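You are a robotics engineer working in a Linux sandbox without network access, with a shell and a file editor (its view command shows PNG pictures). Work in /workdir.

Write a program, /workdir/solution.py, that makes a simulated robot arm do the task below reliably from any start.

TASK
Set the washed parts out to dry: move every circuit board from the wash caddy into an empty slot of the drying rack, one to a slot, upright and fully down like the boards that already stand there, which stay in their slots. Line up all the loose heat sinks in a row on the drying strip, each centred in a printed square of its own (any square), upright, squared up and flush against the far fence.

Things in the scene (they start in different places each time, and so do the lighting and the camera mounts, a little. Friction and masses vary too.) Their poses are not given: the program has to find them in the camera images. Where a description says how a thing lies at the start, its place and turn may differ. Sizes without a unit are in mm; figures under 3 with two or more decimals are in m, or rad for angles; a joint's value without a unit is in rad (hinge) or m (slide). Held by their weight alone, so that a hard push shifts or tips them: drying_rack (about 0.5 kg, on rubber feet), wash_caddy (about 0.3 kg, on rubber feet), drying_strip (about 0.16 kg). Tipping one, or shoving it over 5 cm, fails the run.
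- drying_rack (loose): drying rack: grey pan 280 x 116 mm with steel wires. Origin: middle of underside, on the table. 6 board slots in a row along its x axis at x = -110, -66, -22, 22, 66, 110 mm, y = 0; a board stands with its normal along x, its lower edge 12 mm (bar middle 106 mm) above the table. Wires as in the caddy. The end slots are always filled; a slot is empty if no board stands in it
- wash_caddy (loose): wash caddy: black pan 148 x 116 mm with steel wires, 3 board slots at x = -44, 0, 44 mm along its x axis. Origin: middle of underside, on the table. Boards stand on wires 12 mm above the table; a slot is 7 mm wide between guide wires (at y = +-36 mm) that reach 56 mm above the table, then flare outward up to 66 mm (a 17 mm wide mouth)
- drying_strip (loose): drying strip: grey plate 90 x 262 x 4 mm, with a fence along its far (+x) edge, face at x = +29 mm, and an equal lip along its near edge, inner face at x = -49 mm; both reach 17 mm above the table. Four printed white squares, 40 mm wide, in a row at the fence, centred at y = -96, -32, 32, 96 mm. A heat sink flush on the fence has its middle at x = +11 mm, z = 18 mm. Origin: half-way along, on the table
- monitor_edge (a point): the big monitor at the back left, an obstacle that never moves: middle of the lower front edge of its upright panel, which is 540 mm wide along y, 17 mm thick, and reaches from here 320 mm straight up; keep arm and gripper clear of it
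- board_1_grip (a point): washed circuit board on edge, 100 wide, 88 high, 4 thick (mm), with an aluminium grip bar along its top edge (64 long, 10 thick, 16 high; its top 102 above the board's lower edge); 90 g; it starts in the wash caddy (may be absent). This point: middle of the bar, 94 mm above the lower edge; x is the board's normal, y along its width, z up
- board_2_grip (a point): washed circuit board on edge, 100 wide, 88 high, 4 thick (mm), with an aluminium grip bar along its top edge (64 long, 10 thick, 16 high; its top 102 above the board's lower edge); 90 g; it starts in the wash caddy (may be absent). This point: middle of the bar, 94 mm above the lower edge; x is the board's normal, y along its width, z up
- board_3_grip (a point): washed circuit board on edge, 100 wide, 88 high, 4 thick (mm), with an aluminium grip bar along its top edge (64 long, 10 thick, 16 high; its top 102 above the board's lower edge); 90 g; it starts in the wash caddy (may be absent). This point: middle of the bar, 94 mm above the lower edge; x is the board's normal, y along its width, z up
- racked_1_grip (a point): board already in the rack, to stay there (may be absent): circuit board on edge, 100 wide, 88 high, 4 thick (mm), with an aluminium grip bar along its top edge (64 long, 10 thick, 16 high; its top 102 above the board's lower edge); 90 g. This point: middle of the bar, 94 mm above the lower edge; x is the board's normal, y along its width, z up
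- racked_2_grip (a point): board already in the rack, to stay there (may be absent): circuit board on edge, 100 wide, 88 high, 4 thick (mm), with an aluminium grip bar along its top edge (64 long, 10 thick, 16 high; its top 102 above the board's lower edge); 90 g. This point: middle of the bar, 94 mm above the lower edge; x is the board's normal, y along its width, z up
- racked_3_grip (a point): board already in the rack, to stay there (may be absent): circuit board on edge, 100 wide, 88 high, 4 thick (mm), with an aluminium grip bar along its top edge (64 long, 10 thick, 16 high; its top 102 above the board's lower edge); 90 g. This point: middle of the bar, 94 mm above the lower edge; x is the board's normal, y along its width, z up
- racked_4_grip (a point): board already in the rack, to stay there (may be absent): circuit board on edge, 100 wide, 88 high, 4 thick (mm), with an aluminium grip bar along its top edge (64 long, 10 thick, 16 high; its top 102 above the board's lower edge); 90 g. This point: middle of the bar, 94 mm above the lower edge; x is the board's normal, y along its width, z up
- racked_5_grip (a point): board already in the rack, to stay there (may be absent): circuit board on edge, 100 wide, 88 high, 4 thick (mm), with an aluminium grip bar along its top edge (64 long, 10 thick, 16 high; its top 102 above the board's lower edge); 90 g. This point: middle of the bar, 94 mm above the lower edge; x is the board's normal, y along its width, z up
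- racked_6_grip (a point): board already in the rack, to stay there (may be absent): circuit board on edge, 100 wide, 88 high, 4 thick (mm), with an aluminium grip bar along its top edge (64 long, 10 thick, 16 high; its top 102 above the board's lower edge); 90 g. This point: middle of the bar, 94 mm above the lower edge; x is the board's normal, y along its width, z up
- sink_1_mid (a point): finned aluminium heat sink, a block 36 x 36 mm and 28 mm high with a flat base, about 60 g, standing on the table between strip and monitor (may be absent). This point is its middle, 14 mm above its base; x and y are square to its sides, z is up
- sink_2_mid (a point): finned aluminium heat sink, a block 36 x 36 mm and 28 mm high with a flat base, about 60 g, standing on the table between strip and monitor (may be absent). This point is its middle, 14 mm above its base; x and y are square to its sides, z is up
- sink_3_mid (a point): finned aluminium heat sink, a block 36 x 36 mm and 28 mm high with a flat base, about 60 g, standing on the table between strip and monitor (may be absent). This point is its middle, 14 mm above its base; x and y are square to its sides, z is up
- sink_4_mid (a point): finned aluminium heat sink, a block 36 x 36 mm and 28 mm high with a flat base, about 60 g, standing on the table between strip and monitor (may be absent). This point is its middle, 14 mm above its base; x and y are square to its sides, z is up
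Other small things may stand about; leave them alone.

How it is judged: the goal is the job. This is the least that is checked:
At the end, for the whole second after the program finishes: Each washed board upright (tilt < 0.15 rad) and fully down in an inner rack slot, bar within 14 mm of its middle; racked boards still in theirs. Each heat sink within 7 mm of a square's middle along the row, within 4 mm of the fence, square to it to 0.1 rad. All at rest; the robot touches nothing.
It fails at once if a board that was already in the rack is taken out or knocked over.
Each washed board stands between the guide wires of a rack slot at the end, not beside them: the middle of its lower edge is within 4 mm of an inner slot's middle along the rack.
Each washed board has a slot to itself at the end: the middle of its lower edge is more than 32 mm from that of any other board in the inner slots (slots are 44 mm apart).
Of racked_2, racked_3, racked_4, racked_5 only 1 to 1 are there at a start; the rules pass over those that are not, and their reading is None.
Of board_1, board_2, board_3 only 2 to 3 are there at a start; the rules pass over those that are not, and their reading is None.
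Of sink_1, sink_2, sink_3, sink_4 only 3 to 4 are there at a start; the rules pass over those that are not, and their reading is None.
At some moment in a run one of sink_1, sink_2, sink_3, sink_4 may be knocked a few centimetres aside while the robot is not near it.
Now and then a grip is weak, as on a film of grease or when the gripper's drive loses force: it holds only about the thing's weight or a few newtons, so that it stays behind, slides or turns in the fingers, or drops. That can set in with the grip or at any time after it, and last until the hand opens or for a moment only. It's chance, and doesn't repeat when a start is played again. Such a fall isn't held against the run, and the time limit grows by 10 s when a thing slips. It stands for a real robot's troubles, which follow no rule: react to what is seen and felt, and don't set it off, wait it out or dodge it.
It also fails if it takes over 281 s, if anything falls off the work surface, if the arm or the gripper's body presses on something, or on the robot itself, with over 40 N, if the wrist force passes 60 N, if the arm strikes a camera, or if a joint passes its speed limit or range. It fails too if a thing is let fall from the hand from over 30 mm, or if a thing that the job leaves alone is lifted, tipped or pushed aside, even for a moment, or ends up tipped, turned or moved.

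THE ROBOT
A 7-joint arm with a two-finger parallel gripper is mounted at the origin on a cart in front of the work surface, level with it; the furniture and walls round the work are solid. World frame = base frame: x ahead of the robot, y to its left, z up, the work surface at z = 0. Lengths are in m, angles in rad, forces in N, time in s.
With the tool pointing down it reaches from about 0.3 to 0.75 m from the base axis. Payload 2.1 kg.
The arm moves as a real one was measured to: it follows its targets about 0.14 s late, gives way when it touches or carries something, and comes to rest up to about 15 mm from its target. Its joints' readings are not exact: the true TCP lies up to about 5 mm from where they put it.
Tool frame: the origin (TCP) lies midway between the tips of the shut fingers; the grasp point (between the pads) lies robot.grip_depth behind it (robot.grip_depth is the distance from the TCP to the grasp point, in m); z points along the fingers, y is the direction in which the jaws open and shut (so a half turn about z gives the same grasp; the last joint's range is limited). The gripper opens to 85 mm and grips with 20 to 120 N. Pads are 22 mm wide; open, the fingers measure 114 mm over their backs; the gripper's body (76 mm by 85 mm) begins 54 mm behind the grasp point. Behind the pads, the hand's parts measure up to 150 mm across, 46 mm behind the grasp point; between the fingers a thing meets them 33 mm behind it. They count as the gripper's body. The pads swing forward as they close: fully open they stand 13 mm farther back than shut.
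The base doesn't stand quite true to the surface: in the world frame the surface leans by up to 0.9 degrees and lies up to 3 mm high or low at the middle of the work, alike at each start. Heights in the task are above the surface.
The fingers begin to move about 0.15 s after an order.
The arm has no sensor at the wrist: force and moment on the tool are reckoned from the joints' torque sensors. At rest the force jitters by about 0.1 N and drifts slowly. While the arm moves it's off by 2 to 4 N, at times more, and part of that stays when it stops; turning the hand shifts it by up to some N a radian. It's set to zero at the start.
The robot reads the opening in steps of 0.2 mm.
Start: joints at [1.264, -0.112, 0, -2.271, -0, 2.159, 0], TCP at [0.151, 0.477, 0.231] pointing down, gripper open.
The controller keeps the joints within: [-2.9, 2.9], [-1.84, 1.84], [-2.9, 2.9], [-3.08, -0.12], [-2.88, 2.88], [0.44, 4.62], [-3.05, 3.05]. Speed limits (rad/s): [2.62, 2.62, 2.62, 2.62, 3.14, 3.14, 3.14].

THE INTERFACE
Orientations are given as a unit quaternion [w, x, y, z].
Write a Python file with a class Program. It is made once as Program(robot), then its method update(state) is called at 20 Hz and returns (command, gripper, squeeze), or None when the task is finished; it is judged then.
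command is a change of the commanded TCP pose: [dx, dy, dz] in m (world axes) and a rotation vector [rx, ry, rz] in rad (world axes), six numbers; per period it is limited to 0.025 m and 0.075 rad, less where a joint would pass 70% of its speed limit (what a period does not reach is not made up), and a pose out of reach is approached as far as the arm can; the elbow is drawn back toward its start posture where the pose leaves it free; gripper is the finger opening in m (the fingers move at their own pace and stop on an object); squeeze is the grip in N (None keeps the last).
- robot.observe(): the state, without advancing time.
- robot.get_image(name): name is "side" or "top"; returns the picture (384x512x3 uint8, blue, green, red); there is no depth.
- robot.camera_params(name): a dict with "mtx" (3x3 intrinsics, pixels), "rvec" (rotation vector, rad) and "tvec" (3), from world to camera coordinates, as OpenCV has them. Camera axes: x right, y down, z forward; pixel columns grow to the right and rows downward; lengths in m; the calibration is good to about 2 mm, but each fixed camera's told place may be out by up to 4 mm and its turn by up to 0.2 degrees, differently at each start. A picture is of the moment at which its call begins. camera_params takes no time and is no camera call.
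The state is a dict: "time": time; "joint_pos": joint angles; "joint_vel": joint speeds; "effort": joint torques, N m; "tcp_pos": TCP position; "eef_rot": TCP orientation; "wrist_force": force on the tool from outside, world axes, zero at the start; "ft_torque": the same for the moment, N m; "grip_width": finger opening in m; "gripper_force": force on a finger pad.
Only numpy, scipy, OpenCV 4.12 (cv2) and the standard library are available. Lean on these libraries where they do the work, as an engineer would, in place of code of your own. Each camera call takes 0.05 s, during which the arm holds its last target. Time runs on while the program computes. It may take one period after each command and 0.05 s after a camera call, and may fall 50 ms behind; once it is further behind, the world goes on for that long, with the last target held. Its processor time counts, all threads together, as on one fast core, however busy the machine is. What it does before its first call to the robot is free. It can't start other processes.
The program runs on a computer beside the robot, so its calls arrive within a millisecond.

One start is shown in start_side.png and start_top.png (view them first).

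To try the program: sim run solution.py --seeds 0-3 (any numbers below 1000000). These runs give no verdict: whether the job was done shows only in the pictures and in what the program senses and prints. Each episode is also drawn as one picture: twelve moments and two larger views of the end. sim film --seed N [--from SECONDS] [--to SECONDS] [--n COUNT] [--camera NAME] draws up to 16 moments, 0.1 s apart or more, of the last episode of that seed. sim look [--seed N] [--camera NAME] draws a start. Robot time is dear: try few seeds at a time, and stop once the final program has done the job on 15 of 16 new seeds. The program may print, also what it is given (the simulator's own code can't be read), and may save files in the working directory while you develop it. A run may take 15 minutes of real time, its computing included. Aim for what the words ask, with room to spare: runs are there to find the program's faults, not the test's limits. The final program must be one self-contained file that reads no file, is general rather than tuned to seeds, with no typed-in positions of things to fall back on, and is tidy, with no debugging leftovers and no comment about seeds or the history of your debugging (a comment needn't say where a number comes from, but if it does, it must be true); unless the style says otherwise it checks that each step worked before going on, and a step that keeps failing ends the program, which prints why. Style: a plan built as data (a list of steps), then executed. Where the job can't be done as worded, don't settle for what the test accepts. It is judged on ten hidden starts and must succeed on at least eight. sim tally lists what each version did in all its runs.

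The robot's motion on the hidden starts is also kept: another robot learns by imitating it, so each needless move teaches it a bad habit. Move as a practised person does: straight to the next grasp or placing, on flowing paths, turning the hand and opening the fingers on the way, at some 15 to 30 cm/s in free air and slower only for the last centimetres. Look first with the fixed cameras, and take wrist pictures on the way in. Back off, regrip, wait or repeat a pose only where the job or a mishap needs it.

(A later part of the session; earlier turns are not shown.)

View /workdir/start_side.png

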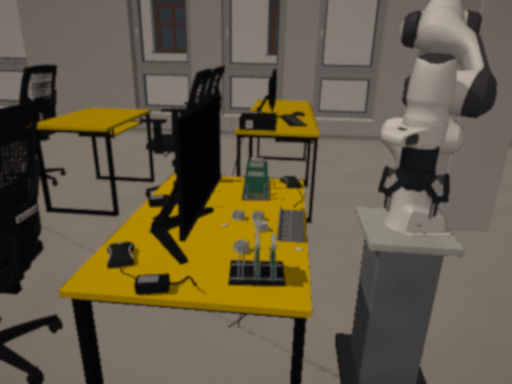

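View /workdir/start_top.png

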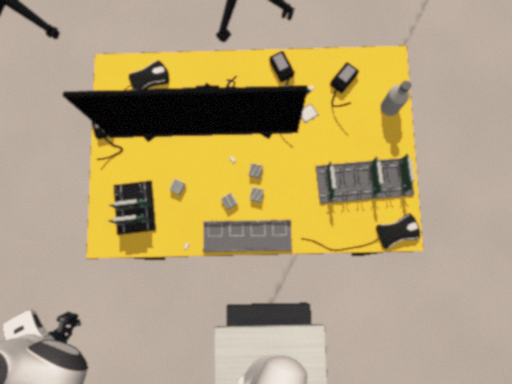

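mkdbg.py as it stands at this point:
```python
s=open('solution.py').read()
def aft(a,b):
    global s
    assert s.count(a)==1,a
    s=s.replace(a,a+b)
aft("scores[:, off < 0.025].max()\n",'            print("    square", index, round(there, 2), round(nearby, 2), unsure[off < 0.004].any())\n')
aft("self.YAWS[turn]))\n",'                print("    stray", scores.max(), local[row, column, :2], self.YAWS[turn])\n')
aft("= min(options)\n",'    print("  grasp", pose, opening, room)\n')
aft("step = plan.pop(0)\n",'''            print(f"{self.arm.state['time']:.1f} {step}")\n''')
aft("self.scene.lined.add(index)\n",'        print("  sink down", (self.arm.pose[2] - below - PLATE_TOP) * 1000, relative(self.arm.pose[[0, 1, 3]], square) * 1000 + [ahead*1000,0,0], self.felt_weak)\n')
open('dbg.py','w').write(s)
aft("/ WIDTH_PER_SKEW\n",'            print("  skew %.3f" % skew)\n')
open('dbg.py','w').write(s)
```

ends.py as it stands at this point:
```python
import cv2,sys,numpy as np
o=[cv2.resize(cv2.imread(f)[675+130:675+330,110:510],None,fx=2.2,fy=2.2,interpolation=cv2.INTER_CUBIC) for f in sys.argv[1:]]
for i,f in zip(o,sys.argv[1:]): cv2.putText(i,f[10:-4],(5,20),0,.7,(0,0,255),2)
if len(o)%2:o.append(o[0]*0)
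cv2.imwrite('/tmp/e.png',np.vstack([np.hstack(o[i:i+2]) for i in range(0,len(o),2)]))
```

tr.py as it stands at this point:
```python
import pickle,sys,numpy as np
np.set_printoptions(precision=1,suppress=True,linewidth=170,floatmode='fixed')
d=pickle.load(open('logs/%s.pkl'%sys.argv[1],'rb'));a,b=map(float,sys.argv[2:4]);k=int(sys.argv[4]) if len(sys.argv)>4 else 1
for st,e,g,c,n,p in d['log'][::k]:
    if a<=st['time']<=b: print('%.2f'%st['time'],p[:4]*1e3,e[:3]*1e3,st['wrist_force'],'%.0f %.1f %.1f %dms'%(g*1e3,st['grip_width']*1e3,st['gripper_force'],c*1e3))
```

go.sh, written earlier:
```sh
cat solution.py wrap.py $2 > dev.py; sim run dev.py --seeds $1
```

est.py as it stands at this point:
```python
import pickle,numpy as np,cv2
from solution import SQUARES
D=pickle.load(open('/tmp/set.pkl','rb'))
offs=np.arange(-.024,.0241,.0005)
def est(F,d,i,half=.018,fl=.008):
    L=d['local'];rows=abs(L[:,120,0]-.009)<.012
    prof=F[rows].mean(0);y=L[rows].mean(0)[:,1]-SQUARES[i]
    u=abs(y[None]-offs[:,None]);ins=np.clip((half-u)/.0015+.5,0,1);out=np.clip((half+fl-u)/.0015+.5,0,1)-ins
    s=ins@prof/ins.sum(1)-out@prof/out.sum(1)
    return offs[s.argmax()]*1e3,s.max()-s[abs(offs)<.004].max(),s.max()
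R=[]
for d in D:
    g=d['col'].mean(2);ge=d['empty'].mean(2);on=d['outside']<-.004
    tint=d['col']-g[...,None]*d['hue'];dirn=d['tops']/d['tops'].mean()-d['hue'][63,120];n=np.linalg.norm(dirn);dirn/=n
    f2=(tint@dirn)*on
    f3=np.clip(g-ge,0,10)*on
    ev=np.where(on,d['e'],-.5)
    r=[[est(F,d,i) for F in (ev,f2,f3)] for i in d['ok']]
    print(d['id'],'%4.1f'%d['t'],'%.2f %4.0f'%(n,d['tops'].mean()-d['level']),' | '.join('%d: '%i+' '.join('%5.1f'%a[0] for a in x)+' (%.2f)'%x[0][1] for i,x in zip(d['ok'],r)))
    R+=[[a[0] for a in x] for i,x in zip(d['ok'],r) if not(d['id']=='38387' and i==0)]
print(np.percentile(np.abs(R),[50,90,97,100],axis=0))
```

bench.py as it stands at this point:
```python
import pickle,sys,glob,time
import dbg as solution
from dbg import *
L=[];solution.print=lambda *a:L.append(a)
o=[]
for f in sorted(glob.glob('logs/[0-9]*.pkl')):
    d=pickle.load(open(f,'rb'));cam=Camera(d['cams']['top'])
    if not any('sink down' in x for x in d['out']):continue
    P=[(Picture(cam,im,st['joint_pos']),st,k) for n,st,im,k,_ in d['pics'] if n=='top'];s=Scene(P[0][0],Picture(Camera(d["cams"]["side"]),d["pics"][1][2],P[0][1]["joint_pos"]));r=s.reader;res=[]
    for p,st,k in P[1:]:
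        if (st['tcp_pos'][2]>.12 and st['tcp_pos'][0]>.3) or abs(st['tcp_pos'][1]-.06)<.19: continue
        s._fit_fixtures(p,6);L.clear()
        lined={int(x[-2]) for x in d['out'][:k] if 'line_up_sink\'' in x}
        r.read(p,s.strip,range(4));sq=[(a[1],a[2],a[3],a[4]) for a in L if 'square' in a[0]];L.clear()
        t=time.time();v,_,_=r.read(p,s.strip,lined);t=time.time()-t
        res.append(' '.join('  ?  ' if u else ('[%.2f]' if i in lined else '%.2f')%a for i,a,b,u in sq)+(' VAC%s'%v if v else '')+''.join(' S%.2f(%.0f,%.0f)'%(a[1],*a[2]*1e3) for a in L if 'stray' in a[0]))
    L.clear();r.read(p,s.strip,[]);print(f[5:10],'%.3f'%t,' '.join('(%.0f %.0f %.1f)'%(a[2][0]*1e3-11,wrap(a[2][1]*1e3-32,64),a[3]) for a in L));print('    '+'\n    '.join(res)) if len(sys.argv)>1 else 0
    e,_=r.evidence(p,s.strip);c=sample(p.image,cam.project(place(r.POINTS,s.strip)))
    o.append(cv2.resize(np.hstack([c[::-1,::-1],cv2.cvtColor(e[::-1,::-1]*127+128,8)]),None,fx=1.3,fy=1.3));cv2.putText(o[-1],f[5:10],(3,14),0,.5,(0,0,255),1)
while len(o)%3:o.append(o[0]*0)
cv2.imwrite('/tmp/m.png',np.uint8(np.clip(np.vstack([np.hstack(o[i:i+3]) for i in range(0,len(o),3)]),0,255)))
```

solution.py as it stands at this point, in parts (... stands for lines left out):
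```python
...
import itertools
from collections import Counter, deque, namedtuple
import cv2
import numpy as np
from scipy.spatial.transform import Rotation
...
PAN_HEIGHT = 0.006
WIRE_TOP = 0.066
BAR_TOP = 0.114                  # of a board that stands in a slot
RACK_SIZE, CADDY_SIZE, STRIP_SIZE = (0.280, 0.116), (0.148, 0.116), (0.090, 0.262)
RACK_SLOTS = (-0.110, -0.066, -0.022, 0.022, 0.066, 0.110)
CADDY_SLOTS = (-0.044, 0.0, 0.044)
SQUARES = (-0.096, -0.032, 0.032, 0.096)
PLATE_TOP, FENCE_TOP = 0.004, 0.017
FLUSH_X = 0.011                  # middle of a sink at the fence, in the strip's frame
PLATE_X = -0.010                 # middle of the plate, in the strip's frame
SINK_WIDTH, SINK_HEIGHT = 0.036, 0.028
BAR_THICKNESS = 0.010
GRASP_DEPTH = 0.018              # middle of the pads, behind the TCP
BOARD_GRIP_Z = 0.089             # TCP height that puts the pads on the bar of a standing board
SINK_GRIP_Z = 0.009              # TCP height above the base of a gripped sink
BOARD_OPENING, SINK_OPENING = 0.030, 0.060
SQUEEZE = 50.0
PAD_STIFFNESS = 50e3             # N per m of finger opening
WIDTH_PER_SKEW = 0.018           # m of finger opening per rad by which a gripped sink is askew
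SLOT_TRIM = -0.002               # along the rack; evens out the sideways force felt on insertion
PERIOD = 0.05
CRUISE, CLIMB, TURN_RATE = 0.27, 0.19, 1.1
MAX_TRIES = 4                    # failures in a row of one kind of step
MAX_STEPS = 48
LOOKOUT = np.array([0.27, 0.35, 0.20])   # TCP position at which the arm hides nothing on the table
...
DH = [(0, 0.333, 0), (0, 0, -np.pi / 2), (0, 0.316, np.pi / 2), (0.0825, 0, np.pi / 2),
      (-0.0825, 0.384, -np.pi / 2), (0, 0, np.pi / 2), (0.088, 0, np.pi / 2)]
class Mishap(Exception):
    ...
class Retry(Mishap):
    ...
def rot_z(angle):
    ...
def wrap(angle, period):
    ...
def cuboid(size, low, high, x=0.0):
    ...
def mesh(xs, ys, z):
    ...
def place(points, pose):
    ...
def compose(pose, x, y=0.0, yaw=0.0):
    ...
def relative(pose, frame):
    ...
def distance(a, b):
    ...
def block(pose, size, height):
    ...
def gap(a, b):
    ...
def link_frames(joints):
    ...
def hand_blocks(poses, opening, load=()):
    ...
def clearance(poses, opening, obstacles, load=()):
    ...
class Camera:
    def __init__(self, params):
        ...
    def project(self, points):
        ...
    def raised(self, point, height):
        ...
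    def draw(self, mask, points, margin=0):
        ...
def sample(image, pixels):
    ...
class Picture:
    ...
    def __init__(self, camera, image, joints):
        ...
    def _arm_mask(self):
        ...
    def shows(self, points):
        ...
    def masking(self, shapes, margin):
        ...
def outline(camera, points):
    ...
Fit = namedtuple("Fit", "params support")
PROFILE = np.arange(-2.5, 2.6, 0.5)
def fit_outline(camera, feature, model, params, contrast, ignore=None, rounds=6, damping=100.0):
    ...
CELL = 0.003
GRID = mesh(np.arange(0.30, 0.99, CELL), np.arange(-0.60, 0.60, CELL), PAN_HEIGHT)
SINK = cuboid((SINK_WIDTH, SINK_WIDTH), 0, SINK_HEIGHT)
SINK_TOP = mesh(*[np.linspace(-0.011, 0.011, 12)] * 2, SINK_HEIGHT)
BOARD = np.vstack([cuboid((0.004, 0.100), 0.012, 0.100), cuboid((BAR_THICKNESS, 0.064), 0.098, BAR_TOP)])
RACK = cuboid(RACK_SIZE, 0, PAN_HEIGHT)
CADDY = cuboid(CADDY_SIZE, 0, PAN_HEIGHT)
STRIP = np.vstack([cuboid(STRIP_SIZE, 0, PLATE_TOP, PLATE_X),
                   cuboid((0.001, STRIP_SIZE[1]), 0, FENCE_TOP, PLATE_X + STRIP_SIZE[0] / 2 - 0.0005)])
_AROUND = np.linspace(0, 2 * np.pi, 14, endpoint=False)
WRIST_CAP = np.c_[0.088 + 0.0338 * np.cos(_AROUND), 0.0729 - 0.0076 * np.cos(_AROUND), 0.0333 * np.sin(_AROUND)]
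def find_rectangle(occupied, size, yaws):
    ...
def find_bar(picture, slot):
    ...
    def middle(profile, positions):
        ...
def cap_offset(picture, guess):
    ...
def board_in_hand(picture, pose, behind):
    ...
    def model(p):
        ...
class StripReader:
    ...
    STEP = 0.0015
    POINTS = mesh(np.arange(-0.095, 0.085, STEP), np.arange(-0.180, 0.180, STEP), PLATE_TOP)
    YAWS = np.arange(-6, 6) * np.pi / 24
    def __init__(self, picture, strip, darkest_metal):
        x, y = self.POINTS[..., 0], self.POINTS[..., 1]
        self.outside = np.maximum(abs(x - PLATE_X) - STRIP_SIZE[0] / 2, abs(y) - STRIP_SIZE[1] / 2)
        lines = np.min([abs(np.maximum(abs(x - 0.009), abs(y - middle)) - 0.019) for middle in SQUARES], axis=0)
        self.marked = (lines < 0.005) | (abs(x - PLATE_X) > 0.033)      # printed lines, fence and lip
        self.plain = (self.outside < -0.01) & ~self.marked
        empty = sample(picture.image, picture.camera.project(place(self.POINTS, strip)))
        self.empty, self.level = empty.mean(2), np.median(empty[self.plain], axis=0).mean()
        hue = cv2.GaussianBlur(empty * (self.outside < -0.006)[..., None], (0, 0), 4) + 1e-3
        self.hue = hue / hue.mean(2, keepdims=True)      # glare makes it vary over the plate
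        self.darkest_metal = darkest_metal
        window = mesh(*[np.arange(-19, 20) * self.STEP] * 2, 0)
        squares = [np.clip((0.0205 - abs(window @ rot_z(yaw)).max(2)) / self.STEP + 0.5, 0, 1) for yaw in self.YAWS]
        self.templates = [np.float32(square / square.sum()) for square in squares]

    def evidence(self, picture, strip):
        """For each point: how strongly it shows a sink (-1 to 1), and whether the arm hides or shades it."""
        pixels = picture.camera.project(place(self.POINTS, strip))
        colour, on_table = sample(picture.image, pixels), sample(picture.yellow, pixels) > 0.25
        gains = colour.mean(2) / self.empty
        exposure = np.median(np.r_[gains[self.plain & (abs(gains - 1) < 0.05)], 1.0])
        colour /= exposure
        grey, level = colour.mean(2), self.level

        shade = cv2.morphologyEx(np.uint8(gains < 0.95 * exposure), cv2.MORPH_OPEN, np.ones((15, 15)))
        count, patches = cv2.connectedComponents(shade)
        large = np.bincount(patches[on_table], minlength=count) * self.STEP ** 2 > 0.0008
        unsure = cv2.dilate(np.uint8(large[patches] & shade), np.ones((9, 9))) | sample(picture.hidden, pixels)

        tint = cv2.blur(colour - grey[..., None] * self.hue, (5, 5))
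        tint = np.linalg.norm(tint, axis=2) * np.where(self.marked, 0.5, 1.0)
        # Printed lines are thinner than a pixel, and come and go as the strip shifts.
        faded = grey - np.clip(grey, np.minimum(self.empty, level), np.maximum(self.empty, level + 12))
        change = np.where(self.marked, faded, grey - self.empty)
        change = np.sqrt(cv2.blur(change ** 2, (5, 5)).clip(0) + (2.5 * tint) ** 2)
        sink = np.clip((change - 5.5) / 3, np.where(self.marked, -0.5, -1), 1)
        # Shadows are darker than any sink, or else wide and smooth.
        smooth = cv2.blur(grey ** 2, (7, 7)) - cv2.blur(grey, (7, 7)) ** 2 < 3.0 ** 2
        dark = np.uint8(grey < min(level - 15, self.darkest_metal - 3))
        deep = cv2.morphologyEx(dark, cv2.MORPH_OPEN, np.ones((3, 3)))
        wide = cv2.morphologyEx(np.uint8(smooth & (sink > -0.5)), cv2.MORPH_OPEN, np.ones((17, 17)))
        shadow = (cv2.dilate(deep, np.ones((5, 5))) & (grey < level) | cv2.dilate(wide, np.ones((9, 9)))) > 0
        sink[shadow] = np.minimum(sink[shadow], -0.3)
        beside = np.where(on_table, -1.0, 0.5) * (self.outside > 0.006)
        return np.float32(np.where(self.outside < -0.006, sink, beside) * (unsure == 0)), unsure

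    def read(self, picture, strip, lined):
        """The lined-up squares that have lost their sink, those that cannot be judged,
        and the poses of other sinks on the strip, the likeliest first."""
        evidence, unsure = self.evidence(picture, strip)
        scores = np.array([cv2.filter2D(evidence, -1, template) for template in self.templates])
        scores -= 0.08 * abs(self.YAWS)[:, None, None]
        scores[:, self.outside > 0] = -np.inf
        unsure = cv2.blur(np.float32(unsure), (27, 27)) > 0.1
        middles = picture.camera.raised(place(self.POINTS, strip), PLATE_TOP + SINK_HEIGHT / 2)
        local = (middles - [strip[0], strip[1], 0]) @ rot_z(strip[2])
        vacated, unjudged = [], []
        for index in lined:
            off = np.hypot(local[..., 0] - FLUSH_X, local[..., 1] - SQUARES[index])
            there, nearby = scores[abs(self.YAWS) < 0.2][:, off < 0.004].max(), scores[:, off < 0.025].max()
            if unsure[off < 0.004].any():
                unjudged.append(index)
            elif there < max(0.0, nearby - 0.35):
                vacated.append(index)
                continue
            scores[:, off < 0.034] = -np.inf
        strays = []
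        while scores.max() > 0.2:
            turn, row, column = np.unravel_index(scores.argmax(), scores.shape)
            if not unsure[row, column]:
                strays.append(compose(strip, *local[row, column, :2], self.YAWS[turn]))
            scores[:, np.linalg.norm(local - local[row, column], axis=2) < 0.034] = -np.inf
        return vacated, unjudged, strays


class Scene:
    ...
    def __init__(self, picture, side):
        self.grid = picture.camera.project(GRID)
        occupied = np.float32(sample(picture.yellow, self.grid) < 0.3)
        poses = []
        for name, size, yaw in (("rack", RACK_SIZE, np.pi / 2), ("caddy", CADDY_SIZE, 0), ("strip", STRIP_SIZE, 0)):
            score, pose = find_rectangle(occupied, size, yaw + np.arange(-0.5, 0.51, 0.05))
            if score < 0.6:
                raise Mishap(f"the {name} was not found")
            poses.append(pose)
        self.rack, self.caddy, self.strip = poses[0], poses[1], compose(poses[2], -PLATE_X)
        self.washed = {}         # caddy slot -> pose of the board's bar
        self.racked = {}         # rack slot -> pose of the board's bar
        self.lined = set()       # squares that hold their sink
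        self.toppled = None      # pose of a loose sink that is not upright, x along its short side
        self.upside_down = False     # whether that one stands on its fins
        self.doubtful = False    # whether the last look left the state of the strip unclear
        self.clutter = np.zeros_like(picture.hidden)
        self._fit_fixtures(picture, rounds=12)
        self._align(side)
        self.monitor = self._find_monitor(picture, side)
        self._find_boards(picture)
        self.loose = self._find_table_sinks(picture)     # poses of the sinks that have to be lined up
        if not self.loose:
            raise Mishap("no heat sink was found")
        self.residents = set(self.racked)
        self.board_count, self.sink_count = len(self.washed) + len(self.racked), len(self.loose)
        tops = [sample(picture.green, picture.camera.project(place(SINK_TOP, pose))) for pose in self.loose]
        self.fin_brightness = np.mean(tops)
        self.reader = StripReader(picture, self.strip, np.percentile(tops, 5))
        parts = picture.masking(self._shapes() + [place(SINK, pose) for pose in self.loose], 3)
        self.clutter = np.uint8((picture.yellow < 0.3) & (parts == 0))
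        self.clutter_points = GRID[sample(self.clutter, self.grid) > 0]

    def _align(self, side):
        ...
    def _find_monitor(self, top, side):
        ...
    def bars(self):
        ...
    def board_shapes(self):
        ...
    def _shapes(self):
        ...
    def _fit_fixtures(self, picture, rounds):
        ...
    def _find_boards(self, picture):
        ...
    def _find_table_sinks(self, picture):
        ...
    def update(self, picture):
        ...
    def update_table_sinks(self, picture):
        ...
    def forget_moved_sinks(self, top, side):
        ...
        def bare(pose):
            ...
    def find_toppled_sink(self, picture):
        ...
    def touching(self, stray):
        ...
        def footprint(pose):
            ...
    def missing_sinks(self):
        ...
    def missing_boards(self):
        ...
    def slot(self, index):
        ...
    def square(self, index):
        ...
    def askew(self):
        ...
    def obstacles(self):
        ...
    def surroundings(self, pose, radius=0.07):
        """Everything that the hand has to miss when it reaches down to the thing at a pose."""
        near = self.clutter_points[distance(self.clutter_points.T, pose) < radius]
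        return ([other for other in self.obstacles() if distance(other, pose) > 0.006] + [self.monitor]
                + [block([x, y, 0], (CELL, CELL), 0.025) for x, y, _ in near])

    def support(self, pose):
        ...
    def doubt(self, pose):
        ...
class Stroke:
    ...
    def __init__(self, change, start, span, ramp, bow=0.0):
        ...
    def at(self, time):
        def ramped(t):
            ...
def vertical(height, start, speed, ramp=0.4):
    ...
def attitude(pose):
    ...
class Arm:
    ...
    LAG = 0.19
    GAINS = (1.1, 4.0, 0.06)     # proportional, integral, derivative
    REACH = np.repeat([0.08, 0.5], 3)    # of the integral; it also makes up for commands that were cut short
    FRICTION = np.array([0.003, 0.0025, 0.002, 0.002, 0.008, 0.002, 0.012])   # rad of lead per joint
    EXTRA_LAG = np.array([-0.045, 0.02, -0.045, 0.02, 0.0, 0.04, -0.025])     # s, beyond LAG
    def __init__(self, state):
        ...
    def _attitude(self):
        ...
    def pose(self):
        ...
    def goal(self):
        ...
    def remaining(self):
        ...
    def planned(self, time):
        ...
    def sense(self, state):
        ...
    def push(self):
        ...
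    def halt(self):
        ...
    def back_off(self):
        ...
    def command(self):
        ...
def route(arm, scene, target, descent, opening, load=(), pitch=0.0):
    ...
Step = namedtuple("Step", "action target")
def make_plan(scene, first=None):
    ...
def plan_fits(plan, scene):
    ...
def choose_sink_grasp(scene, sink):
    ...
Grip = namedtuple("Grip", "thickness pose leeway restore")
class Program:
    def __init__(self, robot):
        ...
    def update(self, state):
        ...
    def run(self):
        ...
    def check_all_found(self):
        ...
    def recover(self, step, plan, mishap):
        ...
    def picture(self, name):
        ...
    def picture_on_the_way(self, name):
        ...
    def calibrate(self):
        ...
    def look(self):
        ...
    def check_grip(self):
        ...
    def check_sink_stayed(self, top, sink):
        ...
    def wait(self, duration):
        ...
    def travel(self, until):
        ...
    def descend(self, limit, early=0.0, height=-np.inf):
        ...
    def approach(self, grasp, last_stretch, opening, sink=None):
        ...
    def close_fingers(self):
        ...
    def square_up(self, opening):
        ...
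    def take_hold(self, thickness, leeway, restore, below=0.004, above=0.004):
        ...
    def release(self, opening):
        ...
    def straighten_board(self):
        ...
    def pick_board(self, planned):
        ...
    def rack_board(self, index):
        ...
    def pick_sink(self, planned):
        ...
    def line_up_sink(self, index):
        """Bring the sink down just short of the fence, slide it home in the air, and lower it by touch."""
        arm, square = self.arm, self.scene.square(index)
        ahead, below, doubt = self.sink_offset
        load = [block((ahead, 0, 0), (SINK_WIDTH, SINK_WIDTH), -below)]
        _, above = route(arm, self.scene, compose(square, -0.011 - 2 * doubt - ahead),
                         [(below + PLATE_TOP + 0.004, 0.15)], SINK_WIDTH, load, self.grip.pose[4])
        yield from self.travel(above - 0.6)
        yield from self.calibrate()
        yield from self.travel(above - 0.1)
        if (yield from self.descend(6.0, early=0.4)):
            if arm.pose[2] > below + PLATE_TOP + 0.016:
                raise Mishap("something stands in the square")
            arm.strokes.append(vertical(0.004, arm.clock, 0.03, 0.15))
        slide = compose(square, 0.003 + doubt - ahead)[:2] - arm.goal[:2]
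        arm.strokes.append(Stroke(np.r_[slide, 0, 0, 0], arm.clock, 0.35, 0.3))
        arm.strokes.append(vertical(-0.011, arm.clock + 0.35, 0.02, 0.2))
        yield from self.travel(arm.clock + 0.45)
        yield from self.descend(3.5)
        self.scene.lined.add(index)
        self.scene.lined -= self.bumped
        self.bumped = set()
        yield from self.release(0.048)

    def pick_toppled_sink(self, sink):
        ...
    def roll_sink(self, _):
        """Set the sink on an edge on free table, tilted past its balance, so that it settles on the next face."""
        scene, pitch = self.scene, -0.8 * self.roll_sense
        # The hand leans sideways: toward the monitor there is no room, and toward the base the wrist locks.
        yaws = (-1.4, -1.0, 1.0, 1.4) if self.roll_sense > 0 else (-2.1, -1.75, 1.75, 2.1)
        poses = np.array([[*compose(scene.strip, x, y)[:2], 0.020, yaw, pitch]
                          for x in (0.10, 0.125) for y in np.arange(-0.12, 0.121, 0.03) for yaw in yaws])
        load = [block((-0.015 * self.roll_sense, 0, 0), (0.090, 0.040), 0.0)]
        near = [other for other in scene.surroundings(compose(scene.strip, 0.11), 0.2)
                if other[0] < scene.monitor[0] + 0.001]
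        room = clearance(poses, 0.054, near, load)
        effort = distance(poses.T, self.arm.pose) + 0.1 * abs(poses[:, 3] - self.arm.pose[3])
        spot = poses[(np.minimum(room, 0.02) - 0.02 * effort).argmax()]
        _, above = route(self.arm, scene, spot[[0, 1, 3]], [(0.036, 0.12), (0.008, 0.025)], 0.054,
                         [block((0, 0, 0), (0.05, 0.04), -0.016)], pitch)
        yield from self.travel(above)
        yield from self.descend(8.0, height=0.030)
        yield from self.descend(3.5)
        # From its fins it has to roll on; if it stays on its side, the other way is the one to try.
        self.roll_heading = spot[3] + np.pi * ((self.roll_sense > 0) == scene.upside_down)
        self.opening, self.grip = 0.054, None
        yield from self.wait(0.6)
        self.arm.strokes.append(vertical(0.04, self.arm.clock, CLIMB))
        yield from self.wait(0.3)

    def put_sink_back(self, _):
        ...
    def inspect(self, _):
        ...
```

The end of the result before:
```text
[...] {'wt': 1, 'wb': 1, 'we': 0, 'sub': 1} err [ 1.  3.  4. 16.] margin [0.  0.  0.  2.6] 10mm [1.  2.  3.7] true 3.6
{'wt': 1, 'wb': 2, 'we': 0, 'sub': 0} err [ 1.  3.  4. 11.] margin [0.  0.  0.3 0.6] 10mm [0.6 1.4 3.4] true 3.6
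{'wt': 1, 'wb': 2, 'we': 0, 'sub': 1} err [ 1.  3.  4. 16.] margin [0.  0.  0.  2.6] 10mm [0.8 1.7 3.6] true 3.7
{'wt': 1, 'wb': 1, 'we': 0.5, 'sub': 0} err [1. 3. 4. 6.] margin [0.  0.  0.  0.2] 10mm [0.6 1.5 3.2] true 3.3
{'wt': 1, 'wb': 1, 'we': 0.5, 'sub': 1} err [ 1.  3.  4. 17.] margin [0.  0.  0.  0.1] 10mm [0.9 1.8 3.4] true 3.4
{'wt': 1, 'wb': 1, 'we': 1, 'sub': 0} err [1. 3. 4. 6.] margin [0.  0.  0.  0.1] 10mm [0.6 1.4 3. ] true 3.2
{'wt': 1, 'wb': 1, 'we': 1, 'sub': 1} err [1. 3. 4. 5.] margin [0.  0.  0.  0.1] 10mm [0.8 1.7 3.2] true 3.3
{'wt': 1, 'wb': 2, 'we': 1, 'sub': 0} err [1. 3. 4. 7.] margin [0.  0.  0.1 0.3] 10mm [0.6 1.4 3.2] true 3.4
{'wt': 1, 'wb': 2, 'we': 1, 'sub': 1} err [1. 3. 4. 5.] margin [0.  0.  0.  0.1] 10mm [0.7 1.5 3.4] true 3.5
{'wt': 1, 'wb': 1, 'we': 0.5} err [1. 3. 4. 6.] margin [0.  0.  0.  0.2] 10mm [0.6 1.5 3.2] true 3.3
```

```bash
cd /workdir && cp solution.py v6.py && python3 - <<'E'
s=open('solution.py').read()
def rep(a,b):
    global s
    assert s.count(a)==1,a
    s=s.replace(a,b)
rep("""        self.darkest_metal = darkest_metal
""","""        self.empty_tint = empty - self.empty[..., None] * self.hue
        self.darkest_metal = darkest_metal
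        self.slid = set()        # squares whose sink was found off centre; so fine a reading is acted on once
""")
rep('''        """For each point: how strongly it shows a sink (-1 to 1), and whether the arm hides or shades it."""''',
'''        """For each point: how strongly it shows a sink (-1 to 1), how its tint has changed,
        how clearly it has brightened (0 to 1), and whether the arm hides or shades it."""''')
rep("""        tint = cv2.blur(colour - grey[..., None] * self.hue, (5, 5))
        tint = np.linalg.norm(tint, axis=2) * np.where(self.marked, 0.5, 1.0)
""","""        tint = colour - grey[..., None] * self.hue
        tinted = np.linalg.norm(cv2.blur(tint, (5, 5)), axis=2) * np.where(self.marked, 0.5, 1.0)
""")
rep("(2.5 * tint) ** 2","(2.5 * tinted) ** 2")
rep("""        return np.float32(np.where(self.outside < -0.006, sink, beside) * (unsure == 0)), unsure
""",'''        evidence = np.float32(np.where(self.outside < -0.006, sink, beside) * (unsure == 0))
        return evidence, tint - self.empty_tint, np.clip((grey - self.empty) / 10, 0, 1), unsure

    def has_slid(self, cues, local, middle):
        """Whether a sink at the fence is off the middle of its square. Each cue misleads in some light,
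        so they are summed, and the sink's ends are taken where the sum falls to half."""
        rows = abs(local[..., 0].mean(1) - 0.008) < 0.011
        evidence, tint, brighter = (cue[rows].mean(0) for cue in cues)
        y = local[rows, :, 1].mean(0) - middle
        core = abs(y) < 0.008
        own = tint[core].mean(0)
        profile = (np.clip(tint @ own, 0, own @ own) / max(own @ own, 2.5 ** 2)
                   + np.minimum(brighter, brighter[core].mean()) + (evidence + 1) / 2)
        profile = (profile / profile[core].mean() - 0.5) * (self.outside[rows].max(0) < -0.007)
        offsets = np.arange(-24, 25) * 0.001
        fits = np.clip(SINK_WIDTH / 2 - abs(y - offsets[:, None]) + self.STEP / 2, 0, self.STEP) @ profile
        return fits.max() - fits[abs(offsets) < 0.0045].max() > 0.0006
''')
rep("""        evidence, unsure = self.evidence(picture, strip)
        scores = np.array([cv2.filter2D(evidence, -1,""","""        *cues, unsure = self.evidence(picture, strip)
        scores = np.array([cv2.filter2D(cues[0], -1,""")
rep("""                vacated.append(index)
                continue
""","""                vacated.append(index)
                continue
            elif index not in self.slid and self.has_slid(cues, local, SQUARES[index]):
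                self.slid.add(index)
                vacated.append(index)
                continue
""")
rep("""        self.clutter_points = GRID[sample(self.clutter, self.grid) > 0]
""","""        # Other things are taken to lie flat: no higher than they are wide.
        patches = sample(self.clutter, self.grid)
        widths = 2 * CELL * cv2.dilate(cv2.distanceTransform(patches, cv2.DIST_L2, 5), np.ones((11, 11)))
        self.clutter_points = np.c_[GRID[patches > 0, :2], np.clip(widths[patches > 0], 0.010, 0.025)]
""")
rep("[block([x, y, 0], (CELL, CELL), 0.025) for x, y, _ in near]","[block([x, y, 0], (CELL, CELL), height) for x, y, height in near]")
a=s.index("        if (yield from self.descend(6.0, early=0.4)):");b=s.index("        yield from self.descend(3.5)\n        self.scene.lined.add")
s=s[:a]+'''        touched = yield from self.descend(6.0, early=0.4)
        for _ in range(MAX_TRIES):
            if touched and arm.pose[2] > below + PLATE_TOP + 0.016:
                raise Mishap("something stands in the square")
            if touched:      # the sink has slid down in the fingers
                arm.strokes.append(vertical(0.004, arm.clock, 0.03, 0.15))
            slide = compose(square, 0.003 + doubt - ahead)[:2] - arm.goal[:2]
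            arm.strokes.append(Stroke(np.r_[slide, 0, 0, 0], arm.clock, 0.35, 0.3))
            arm.strokes.append(vertical(-0.011, arm.clock + 0.35, 0.02, 0.2))
            touched = yield from self.descend(9.0, early=arm.remaining - 0.43)
            if not touched:
                break
        else:
            raise Mishap("the sink does not slide to the fence")
'''+s[b:]
open('solution.py','w').write(s)
E
sed -i 's/e,_=r.evidence/e,*_=r.evidence/' bench.py; sed -i 's/ev,un=sc/ev,*_=sc/' sr.py
python3 mkdbg.py; python3 - <<'E'
import pickle,numpy as np,solution as S,time
np.set_printoptions(precision=3,suppress=True)
D=pickle.load(open('/tmp/set.pkl','rb'))
r=S.StripReader.__new__(S.StripReader);n=hit=0
for d in D:
    r.outside=d['outside'];g=d['col'].mean(2);ge=d['empty'].mean(2);plain=(d['outside']<-.01)&~d['marked']
    gains=g/ge;ex=np.median(np.r_[gains[plain&(abs(gains-1)<.05)],1.]);col=d['col']/ex;g=g/ex
    cues=d['e'],col-g[...,None]*d['hue']-(d['empty']-ge[...,None]*d['hue']),np.clip((g-ge)/10,0,1)
    for i in d['ok']:
        if r.has_slid(cues,d['local'],S.SQUARES[i]):print(d['id'],round(d['t']),i,end='; ')
        for s in(-.01,.01):n+=1;hit+=r.has_slid(cues,d['local'],S.SQUARES[i]+s)
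print(hit,n)
d=pickle.load(open('logs/07222.pkl','rb'));C=[S.Camera(d['cams'][k]) for k in('top','side')]
P=[S.Picture(C[0],im,st['joint_pos']) for n,st,im,*_ in d['pics'] if n=='top']
sc=S.Scene(P[0],S.Picture(C[1],d['pics'][1][2],d['pics'][0][1]['joint_pos']));sc.update(P[-1])
k=np.array([.654,.127,.168]);c=sc.clutter_points;c=c[S.distance(c.T,k)<.05];print(len(c),c.min(0),c.max(0),sc.monitor)
t=time.time();print(S.choose_sink_grasp(sc,k),time.time()-t)
E
```

```text
38387 15 0; 38387 24 0; 38387 29 0; 38387 35 0; 38387 38 0; 38387 44 0; 38387 51 0; 38387 53 0; 447 472
19 [0.639 0.09  0.012] [0.654 0.102 0.012] [np.float64(0.7028895730757436), np.float64(0.16632299804888873), 0, 0.0085, 0.28, np.float64(0.45)]
(array([ 0.654,  0.127,  0.021,  0.168, -0.4  ]), 0.06) 0.0020422935485839844
```

```bash
cd /workdir && sh go.sh 204-205 | tee out.txt | grep -vE "square|skew -?0.00" | cut -c1-150
cat > hook_low.py <<'E'

_P2=Program
class Program(_P2):
    _k=[0.007,0.012]
    def line_up_sink(s,i):
        a,b,c=s.sink_offset; s.sink_offset=a,b-(s._k.pop(0) if s._k else 0),c
        yield from super().line_up_sink(i)
    def update(s,st):
        if st['time']>25: s._save(); return None
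        return super().update(st)
E
sh go.sh 108 hook_low.py | tee -a out.txt | grep -v square| cut -c1-150; python3 ends.py $(grep -o "pics/film.*png" out.txt); sim tally | tail -3
```

View /tmp/e.png

```text
seed 204: ran (58.84 s, 0.09 s of it while the program computed)
  peaks (forces smoothed over 0.04 s; joint_speed as a share of its limit): {'wrist_N': 8.77, 'joint_speed': 0.52}
  printed:
    log 07222
    0.0 Step(action='pick_sink', target=array([ 0.609, -0.017, -0.073]))
      grasp [ 0.609 -0.017  0.009 -1.644  0.   ] 0.06 0.009
    4.2 Step(action='line_up_sink', target=0)
      sink down -1.3766336848403151 [ 2.418 -0.743  3.497] False
    7.7 Step(action='pick_board', target=array([ 0.502,  0.376, -0.105]))
    11.1 Step(action='rack_board', target=1)
    16.6 Step(action='pick_sink', target=array([0.591, 0.063, 0.284]))
      grasp [0.591 0.063 0.009 0.287 0.   ] 0.06 0.00848242877339017
    19.9 Step(action='line_up_sink', target=1)
      sink down -0.6325830157778225 [ 2.655  0.975 -2.226] False
    22.7 Step(action='pick_board', target=array([ 0.458,  0.377, -0.105]))
    26.0 Step(action='rack_board', target=2)
    31.1 Step(action='pick_sink', target=array([0.654, 0.127, 0.166]))
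      grasp [ 0.654  0.127  0.021  0.166 -0.4  ] 0.06 0.009
      skew -0.039
    34.5 Step(action='line_up_sink', target=2)
    line_up_sink failed: the part slipped and stayed behind.
    35.6 Step(action='pick_sink', target=array([0.654, 0.127, 0.166]))
      grasp [ 0.654  0.127  0.021  0.166 -0.4  ] 0.06 0.009
      skew -0.033
    37.6 Step(action='line_up_sink', target=2)
      sink down -0.3535549078947132 [ 2.339 -0.625 -8.857] False
    40.4 Step(action='pick_board', target=array([ 0.415,  0.382, -0.109]))
    43.5 Step(action='rack_board', target=3)
    48.9 Step(action='pick_sink', target=array([ 0.539,  0.23 , -0.073]))
      grasp [ 0.539  0.23   0.009 -0.071  0.   ] 0.06 0.009
    52.6 Step(action='line_up_sink', target=3)
      sink down -0.7588798961117686 [ 2.539  0.176 -1.019] False
    55.2 Step(action='inspect', target=None)
    All boards are racked and all heat sinks lined up.
seed 205: ran (58.74 s, 0.09 s of it while the program computed)
  peaks (forces smoothed over 0.04 s; joint_speed as a share of its limit): {'wrist_N': 12.44, 'joint_speed': 0.35}
  printed:
    log 38387
    0.0 Step(action='pick_sink', target=array([ 0.562, -0.048,  0.068]))
      grasp [ 0.562 -0.048  0.009  0.068  0.   ] 0.06 0.009
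    4.0 Step(action='line_up_sink', target=0)
      sink down -1.4707745220400894 [ 3.025  0.117 -0.522] False
    6.8 Step(action='pick_board', target=array([ 0.542,  0.341, -0.194]))
    10.0 Step(action='rack_board', target=1)
        stray 0.6162313 [ 0.011 -0.112] 0.0
    15.5 Step(action='pick_sink', target=array([ 0.449, -0.038,  0.051]))
      grasp [ 0.449 -0.038  0.013  0.051  0.   ] 0.06 0.006538127041789785
    18.7 Step(action='line_up_sink', target=0)
      sink down -0.41901945481721825 [ 7.723  0.101 -0.055] False
    21.2 Step(action='pick_board', target=array([ 0.499,  0.351, -0.192]))
    24.4 Step(action='rack_board', target=3)
    29.5 Step(action='pick_sink', target=array([0.53 , 0.029, 0.382]))
      grasp [0.53  0.029 0.009 0.382 0.   ] 0.06 0.009
    32.5 Step(action='line_up_sink', target=1)
      sink down -0.6384358019167271 [ 2.129  0.44  -3.838] False
    35.0 Step(action='pick_board', target=array([ 0.458,  0.366, -0.192]))
    37.9 Step(action='rack_board', target=4)
    43.1 Step(action='pick_sink', target=array([ 0.533,  0.117, -0.273]))
      grasp [ 0.533  0.117  0.009 -0.273  0.   ] 0.06 0.009
    46.3 Step(action='line_up_sink', target=2)
      sink down -0.775736930805817 [1.844 0.144 0.716] False
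        stray 0.21447092 [-0.002 -0.064] -0.39269908169872414
    48.8 Step(action='pick_sink', target=array([0.499, 0.244, 0.04 ]))
      grasp [0.499 0.244 0.009 1.613 0.   ] 0.06 0.009
    52.1 Step(action='line_up_sink', target=3)
      sink down -0.7975217450714271 [ 2.805  0.482 -4.168] False
    55.5 Step(action='inspect', target=None)
    All boards are racked and all heat sinks lined up.
seed 204 drawn, picture: /workdir/pics/film_94_204.png
seed 205 drawn, picture: /workdir/pics/film_94_205.png
2 run
seed 108: ran (26.35 s, 0.1 s of it while the program computed)
  peaks (forces smoothed over 0.04 s; joint_speed as a share of its limit): {'wrist_N': 19.75, 'joint_speed': 0.36}
  printed:
    log 22523
    0.0 Step(action='pick_sink', target=array([ 0.55 , -0.04 ,  0.254]))
      grasp [ 0.55  -0.04   0.009  0.254  0.   ] 0.06 0.009
      skew 0.000
    4.0 Step(action='line_up_sink', target=0)
      sink down 5.839131535504434 [-0.167  0.339 -3.022] False
    6.4 Step(action='pick_board', target=array([0.547, 0.332, 0.082]))
    9.6 Step(action='rack_board', target=2)
    14.6 Step(action='pick_sink', target=array([ 0.577,  0.054, -0.343]))
      grasp [ 0.577  0.054  0.009 -0.343  0.   ] 0.06 0.009
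      skew -0.001
    17.7 Step(action='line_up_sink', target=1)
    line_up_sink failed: the sink does not slide to the fence.
    19.7 Step(action='put_sink_back', target=None)
    21.9 Step(action='inspect', target=None)
    24.4 Step(action='pick_sink', target=array([ 0.575,  0.053, -0.345]))
      grasp [ 0.575  0.053  0.009 -0.345  0.   ] 0.06 0.009
seed 108 drawn, picture: /workdir/pics/film_95_108.png
1 run
version 25, dev.py: 2 runs, on seeds 204-205; peak wrist force 12 N, highest fall 1 mm, largest shift of a thing to be left alone 0 mm
version 26, dev.py: 1 runs, on seeds 108; peak wrist force 20 N, highest fall 0 mm, largest shift of a thing to be left alone 0 mm
The program as it stands hasn't run.
```

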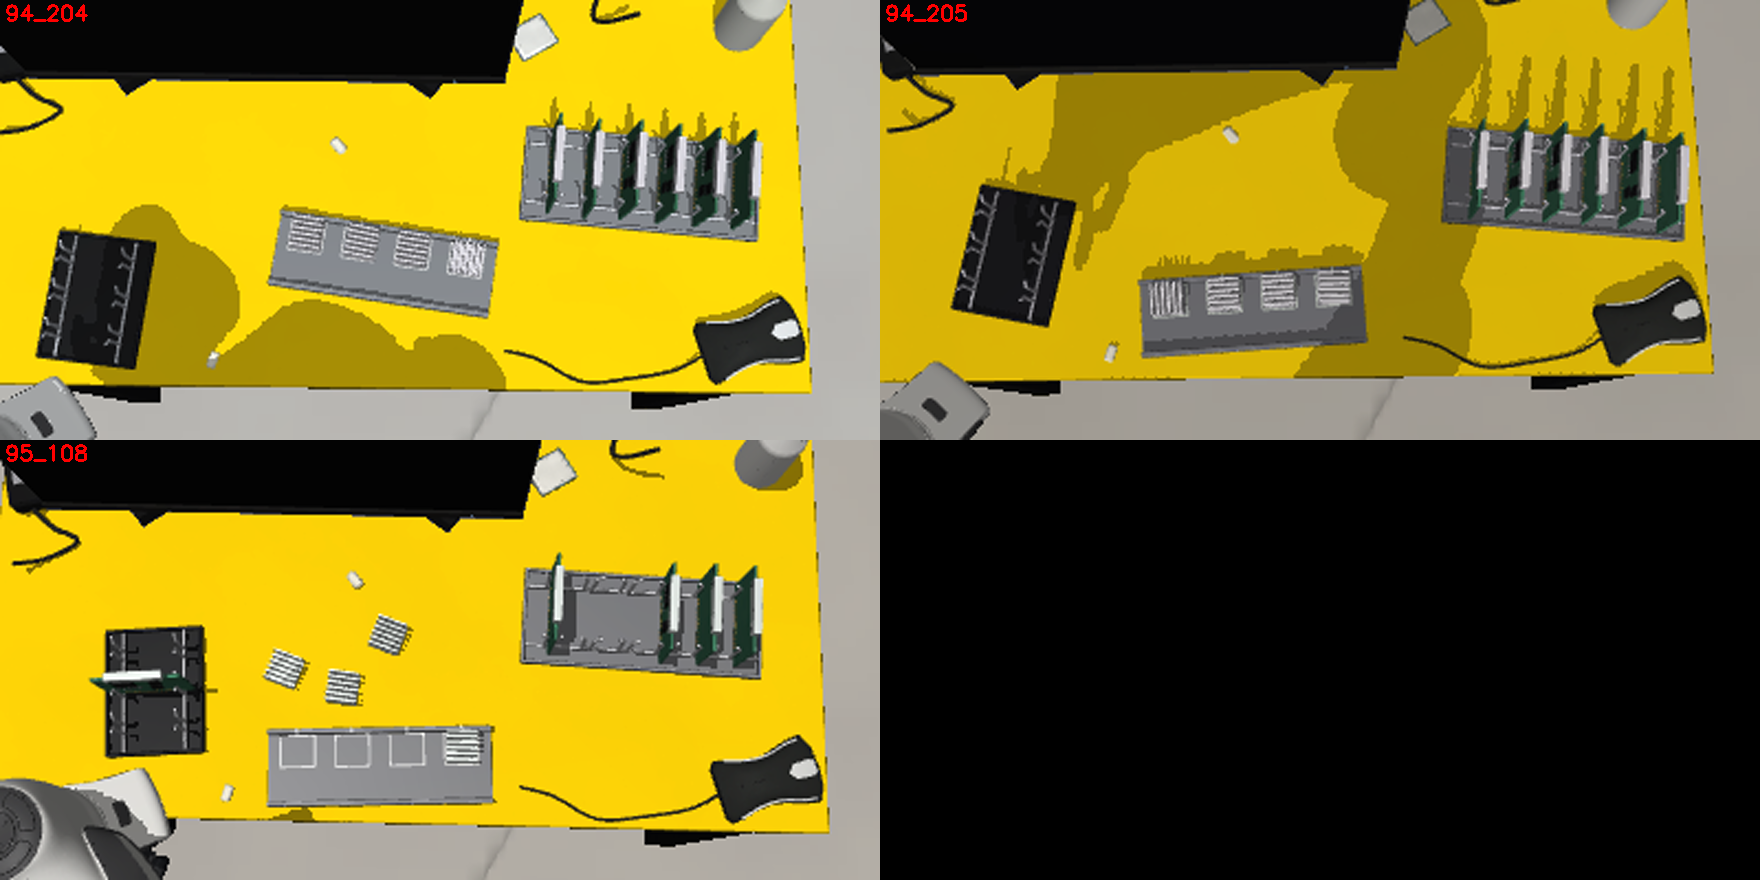

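```bash
cd /workdir && python3 tr.py 22523 5.2 6.4; echo; python3 tr.py 22523 18.9 19.8
```

```text
5.20 [451.4 -37.5  37.3  64.9] [1.7 0.2 0.6] [ 2.8 -1.8 -1.6] 0 35.0 51.9 0ms
5.25 [445.4 -36.8  37.4  49.3] [ 1.1 -0.3 -0.6] [ 3.6 -0.6 -1.0] 0 35.0 51.9 0ms
5.30 [440.3 -36.2  36.9  34.9] [ 0.9 -0.7 -1.7] [ 4.1 -1.4 -0.9] 0 35.0 51.9 0ms
5.35 [435.8 -35.9  35.3  23.6] [ 1.3 -0.9 -2.4] [ 3.5 -1.4  0.2] 0 35.0 51.9 0ms
5.40 [432.0 -36.1  32.7  17.9] [ 2.2 -0.7 -2.6] [ 3.7 -1.7 -0.3] 0 35.0 51.9 0ms
5.45 [428.9 -36.3  30.0  17.3] [ 3.4 -0.4 -3.1] [ 2.4 -2.4 -0.4] 0 35.0 51.9 0ms
5.50 [427.0 -36.7  27.4  16.7] [ 4.2  0.1 -3.9] [ 2.0 -2.5 -0.5] 0 35.0 51.9 0ms
5.55 [426.7 -37.1  24.8  15.6] [ 4.1  0.5 -4.7] [ 1.8 -3.2  0.2] 0 35.0 51.9 0ms
5.60 [427.0 -37.3  22.1  12.6] [ 3.6  0.7 -5.1] [ 2.0 -3.0 -0.4] 0 35.0 51.9 0ms
5.65 [426.8 -37.1  19.0   9.9] [ 3.7  0.4 -4.6] [ 1.9 -3.3 -0.1] 0 35.0 51.9 0ms
5.70 [426.3 -36.7  15.7   9.7] [ 4.3  0.0 -3.3] [ 1.7 -3.2 -1.6] 0 35.0 51.9 0ms
5.75 [426.0 -36.2  12.9  11.0] [ 4.8 -0.4 -1.8] [ 1.4 -3.3 -1.2] 0 35.0 51.9 0ms
5.80 [427.4 -35.9  11.6  11.6] [ 3.9 -0.7 -1.4] [ 1.3 -3.0  1.0] 0 35.0 52.1 0ms
5.85 [430.5 -35.8  12.6  10.9] [ 1.6 -0.9 -2.8] [ 1.0 -3.1 -1.1] 0 35.0 51.8 0ms
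5.90 [433.2 -35.9  13.2  10.4] [ 0.3 -0.7 -3.5] [ 1.4 -3.1 -1.0] 0 35.0 51.8 0ms
5.95 [434.6 -36.2  12.9   9.9] [ 0.4 -0.4 -3.3] [ 0.8 -3.1 -0.7] 0 35.0 51.8 0ms
6.00 [435.3 -36.4  12.0   9.5] [ 1.6 -0.1 -2.3] [ 0.8 -2.9 -0.7] 0 35.0 51.8 0ms
6.05 [436.9 -36.5  11.7   9.5] [ 2.0 -0.1 -2.1] [ 0.9 -2.6 -0.5] 0 35.0 51.8 0ms
6.10 [439.3 -36.3  12.0   9.9] [ 1.3 -0.2 -2.6] [ 0.7 -2.6 -2.4] 0 35.0 51.8 0ms
6.15 [441.4 -36.1  11.5  10.6] [0.0 0.0 0.0] [-0.7 -2.9  4.8] 48 35.0 52.7 1ms
6.20 [443.9 -36.0  11.6  11.3] [-2.6 -0.2 -0.1] [ 1.9 -2.6 -1.7] 48 35.0 51.8 58ms
6.30 [443.9 -36.0  11.6  11.3] [-2.6 -0.2 -0.1] [ 0.7 -2.5 -0.0] 48 35.0 51.9 0ms
6.35 [443.5 -36.0  11.4  11.3] [-2.2 -0.2  0.1] [ 1.3 -2.6 -1.1] 48 40.9 0.0 0ms
6.40 [443.0 -36.0  11.1  11.3] [-1.6 -0.2  0.4] [ 1.8 -2.5 -1.2] 48 47.2 0.0 2ms

18.90 [448.4  30.0  41.2  -0.9] [ 0.7  0.6 -0.2] [ 3.0 -2.3  1.0] 0 35.0 50.9 0ms
18.95 [441.7  28.8  37.2  17.2] [ 1.7  0.7 -0.9] [ 3.9 -1.3 -0.2] 0 35.0 50.9 0ms
19.00 [435.2  27.6  32.5  28.4] [ 4.0  1.1 -1.4] [ 2.8 -1.9 -0.7] 0 35.0 50.9 0ms
19.05 [430.3  26.7  28.0  35.0] [ 6.0  1.4 -2.3] [ 1.1 -2.7 -1.3] 0 35.0 50.9 0ms
19.10 [428.1  26.4  24.1  40.3] [ 6.5  1.5 -3.5] [ 1.4 -2.9 -0.8] 0 35.0 50.9 1ms
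19.15 [428.1  26.5  20.6  42.9] [ 5.6  1.1 -4.4] [ 2.0 -2.2  0.1] 0 35.0 50.9 1ms
19.20 [428.6  26.7  17.0  43.0] [ 4.8  0.9 -4.4] [ 1.0 -2.4 -0.1] 0 35.0 50.9 1ms
19.25 [428.8  26.9  13.6  42.9] [-0.0  0.0  0.0] [-18.1  -5.6  72.0] 0 35.0 60.8 0ms
19.30 [431.2  27.0  14.5  42.7] [-2.4 -0.1 -0.9] [ 2.9 -1.7 -1.5] 0 35.0 51.2 0ms
19.35 [430.9  27.0  14.4  42.7] [-2.1 -0.1 -0.7] [ 1.9 -2.2 -1.3] 0 35.0 51.2 0ms
19.40 [429.5  26.9  14.0  42.7] [-0.7  0.0 -0.4] [ 3.2 -2.1  1.3] 0 35.0 51.6 0ms
19.45 [428.3  26.8  14.3  42.8] [ 0.5  0.1 -0.2] [ 2.9 -2.2 -2.2] 0 35.0 51.2 0ms
19.50 [426.7  26.6  14.9  43.2] [2.1 0.3 0.8] [ 3.5 -1.7 -2.9] 0 35.0 51.2 0ms
19.55 [425.4  26.4  16.5  43.7] [3.4 0.5 2.3] [ 3.2 -2.0 -2.9] 0 35.0 51.1 0ms
19.60 [424.9  26.3  20.0  43.8] [3.9 0.6 3.9] [ 2.3 -2.1 -3.2] 0 35.0 51.1 0ms
19.65 [425.4  26.1  25.4  43.6] [3.4 0.8 4.5] [ 2.3 -2.4 -2.9] 0 35.0 51.1 0ms
19.70 [426.8  26.0  32.2  43.4] [2.0 0.9 3.4] [ 1.4 -2.5 -3.2] 0 35.0 51.1 1ms
19.75 [428.6  25.9  39.3  43.3] [0.2 1.0 0.6] [ 2.5 -3.0 -2.9] 0 35.0 51.1 1ms
19.80 [430.1  25.9  45.4  42.9] [-1.3  1.0 -3.0] [ 2.5 -3.1 -0.9] 0 35.0 51.1 0ms
```

```bash
cd /workdir && python3 - <<'E'
s=open('solution.py').read()
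a=s.index("        touched = yield from self.descend(6.0, early=0.4)");b=s.index("        self.scene.lined.add")
s=s[:a]+'''        touched = yield from self.descend(6.0, early=0.4)
        home = compose(square, 0.003 + doubt - ahead)
        for _ in range(MAX_TRIES):
            if touched and arm.pose[2] > below + PLATE_TOP + 0.016:
                raise Mishap("something stands in the square")
            if touched:      # too early: the sink has slid down in the fingers
                arm.strokes.append(vertical(0.004, arm.clock, 0.03, 0.15))
                yield from self.wait(0.15)
            arm.strokes.append(Stroke(np.r_[home[:2] - arm.goal[:2], 0, 0, 0], arm.clock, 0.35, 0.3))
            arm.strokes.append(vertical(-0.011, arm.clock + 0.35, 0.02, 0.2))
            touched = (yield from self.descend(9.0, early=arm.remaining - 0.43)) or (yield from self.descend(3.5))
            if relative(arm.pose, home)[0] > -0.0025:
                break
        else:
            raise Mishap("the sink does not slide to the fence")
'''+s[b:]
open('solution.py','w').write(s)
E
sed -i 's/>25:/>22:/' hook_low.py; sh go.sh 108 hook_low.py | grep -v square| cut -c1-150; awk 'length>120{print NR}' solution.py
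```

```text
seed 108: ran (23.34 s, 0.09 s of it while the program computed)
  peaks (forces smoothed over 0.04 s; joint_speed as a share of its limit): {'wrist_N': 19.22, 'joint_speed': 0.36}
  printed:
    log 22523
    0.0 Step(action='pick_sink', target=array([ 0.55 , -0.04 ,  0.254]))
      grasp [ 0.55  -0.04   0.009  0.254  0.   ] 0.06 0.009
      skew 0.000
    4.0 Step(action='line_up_sink', target=0)
      sink down 5.881089883836375 [ 2.089  0.332 -2.135] False
    7.6 Step(action='pick_board', target=array([0.547, 0.332, 0.082]))
    10.8 Step(action='rack_board', target=2)
    15.8 Step(action='pick_sink', target=array([ 0.577,  0.054, -0.343]))
      grasp [ 0.577  0.054  0.009 -0.342  0.   ] 0.06 0.009
      skew -0.001
    18.9 Step(action='line_up_sink', target=1)
      sink down 10.97870175936625 [ 2.427 -0.162  1.37 ] False
    21.9 Step(action='pick_board', target=array([0.504, 0.329, 0.082]))
seed 108 drawn, picture: /workdir/pics/film_96_108.png
1 run
```

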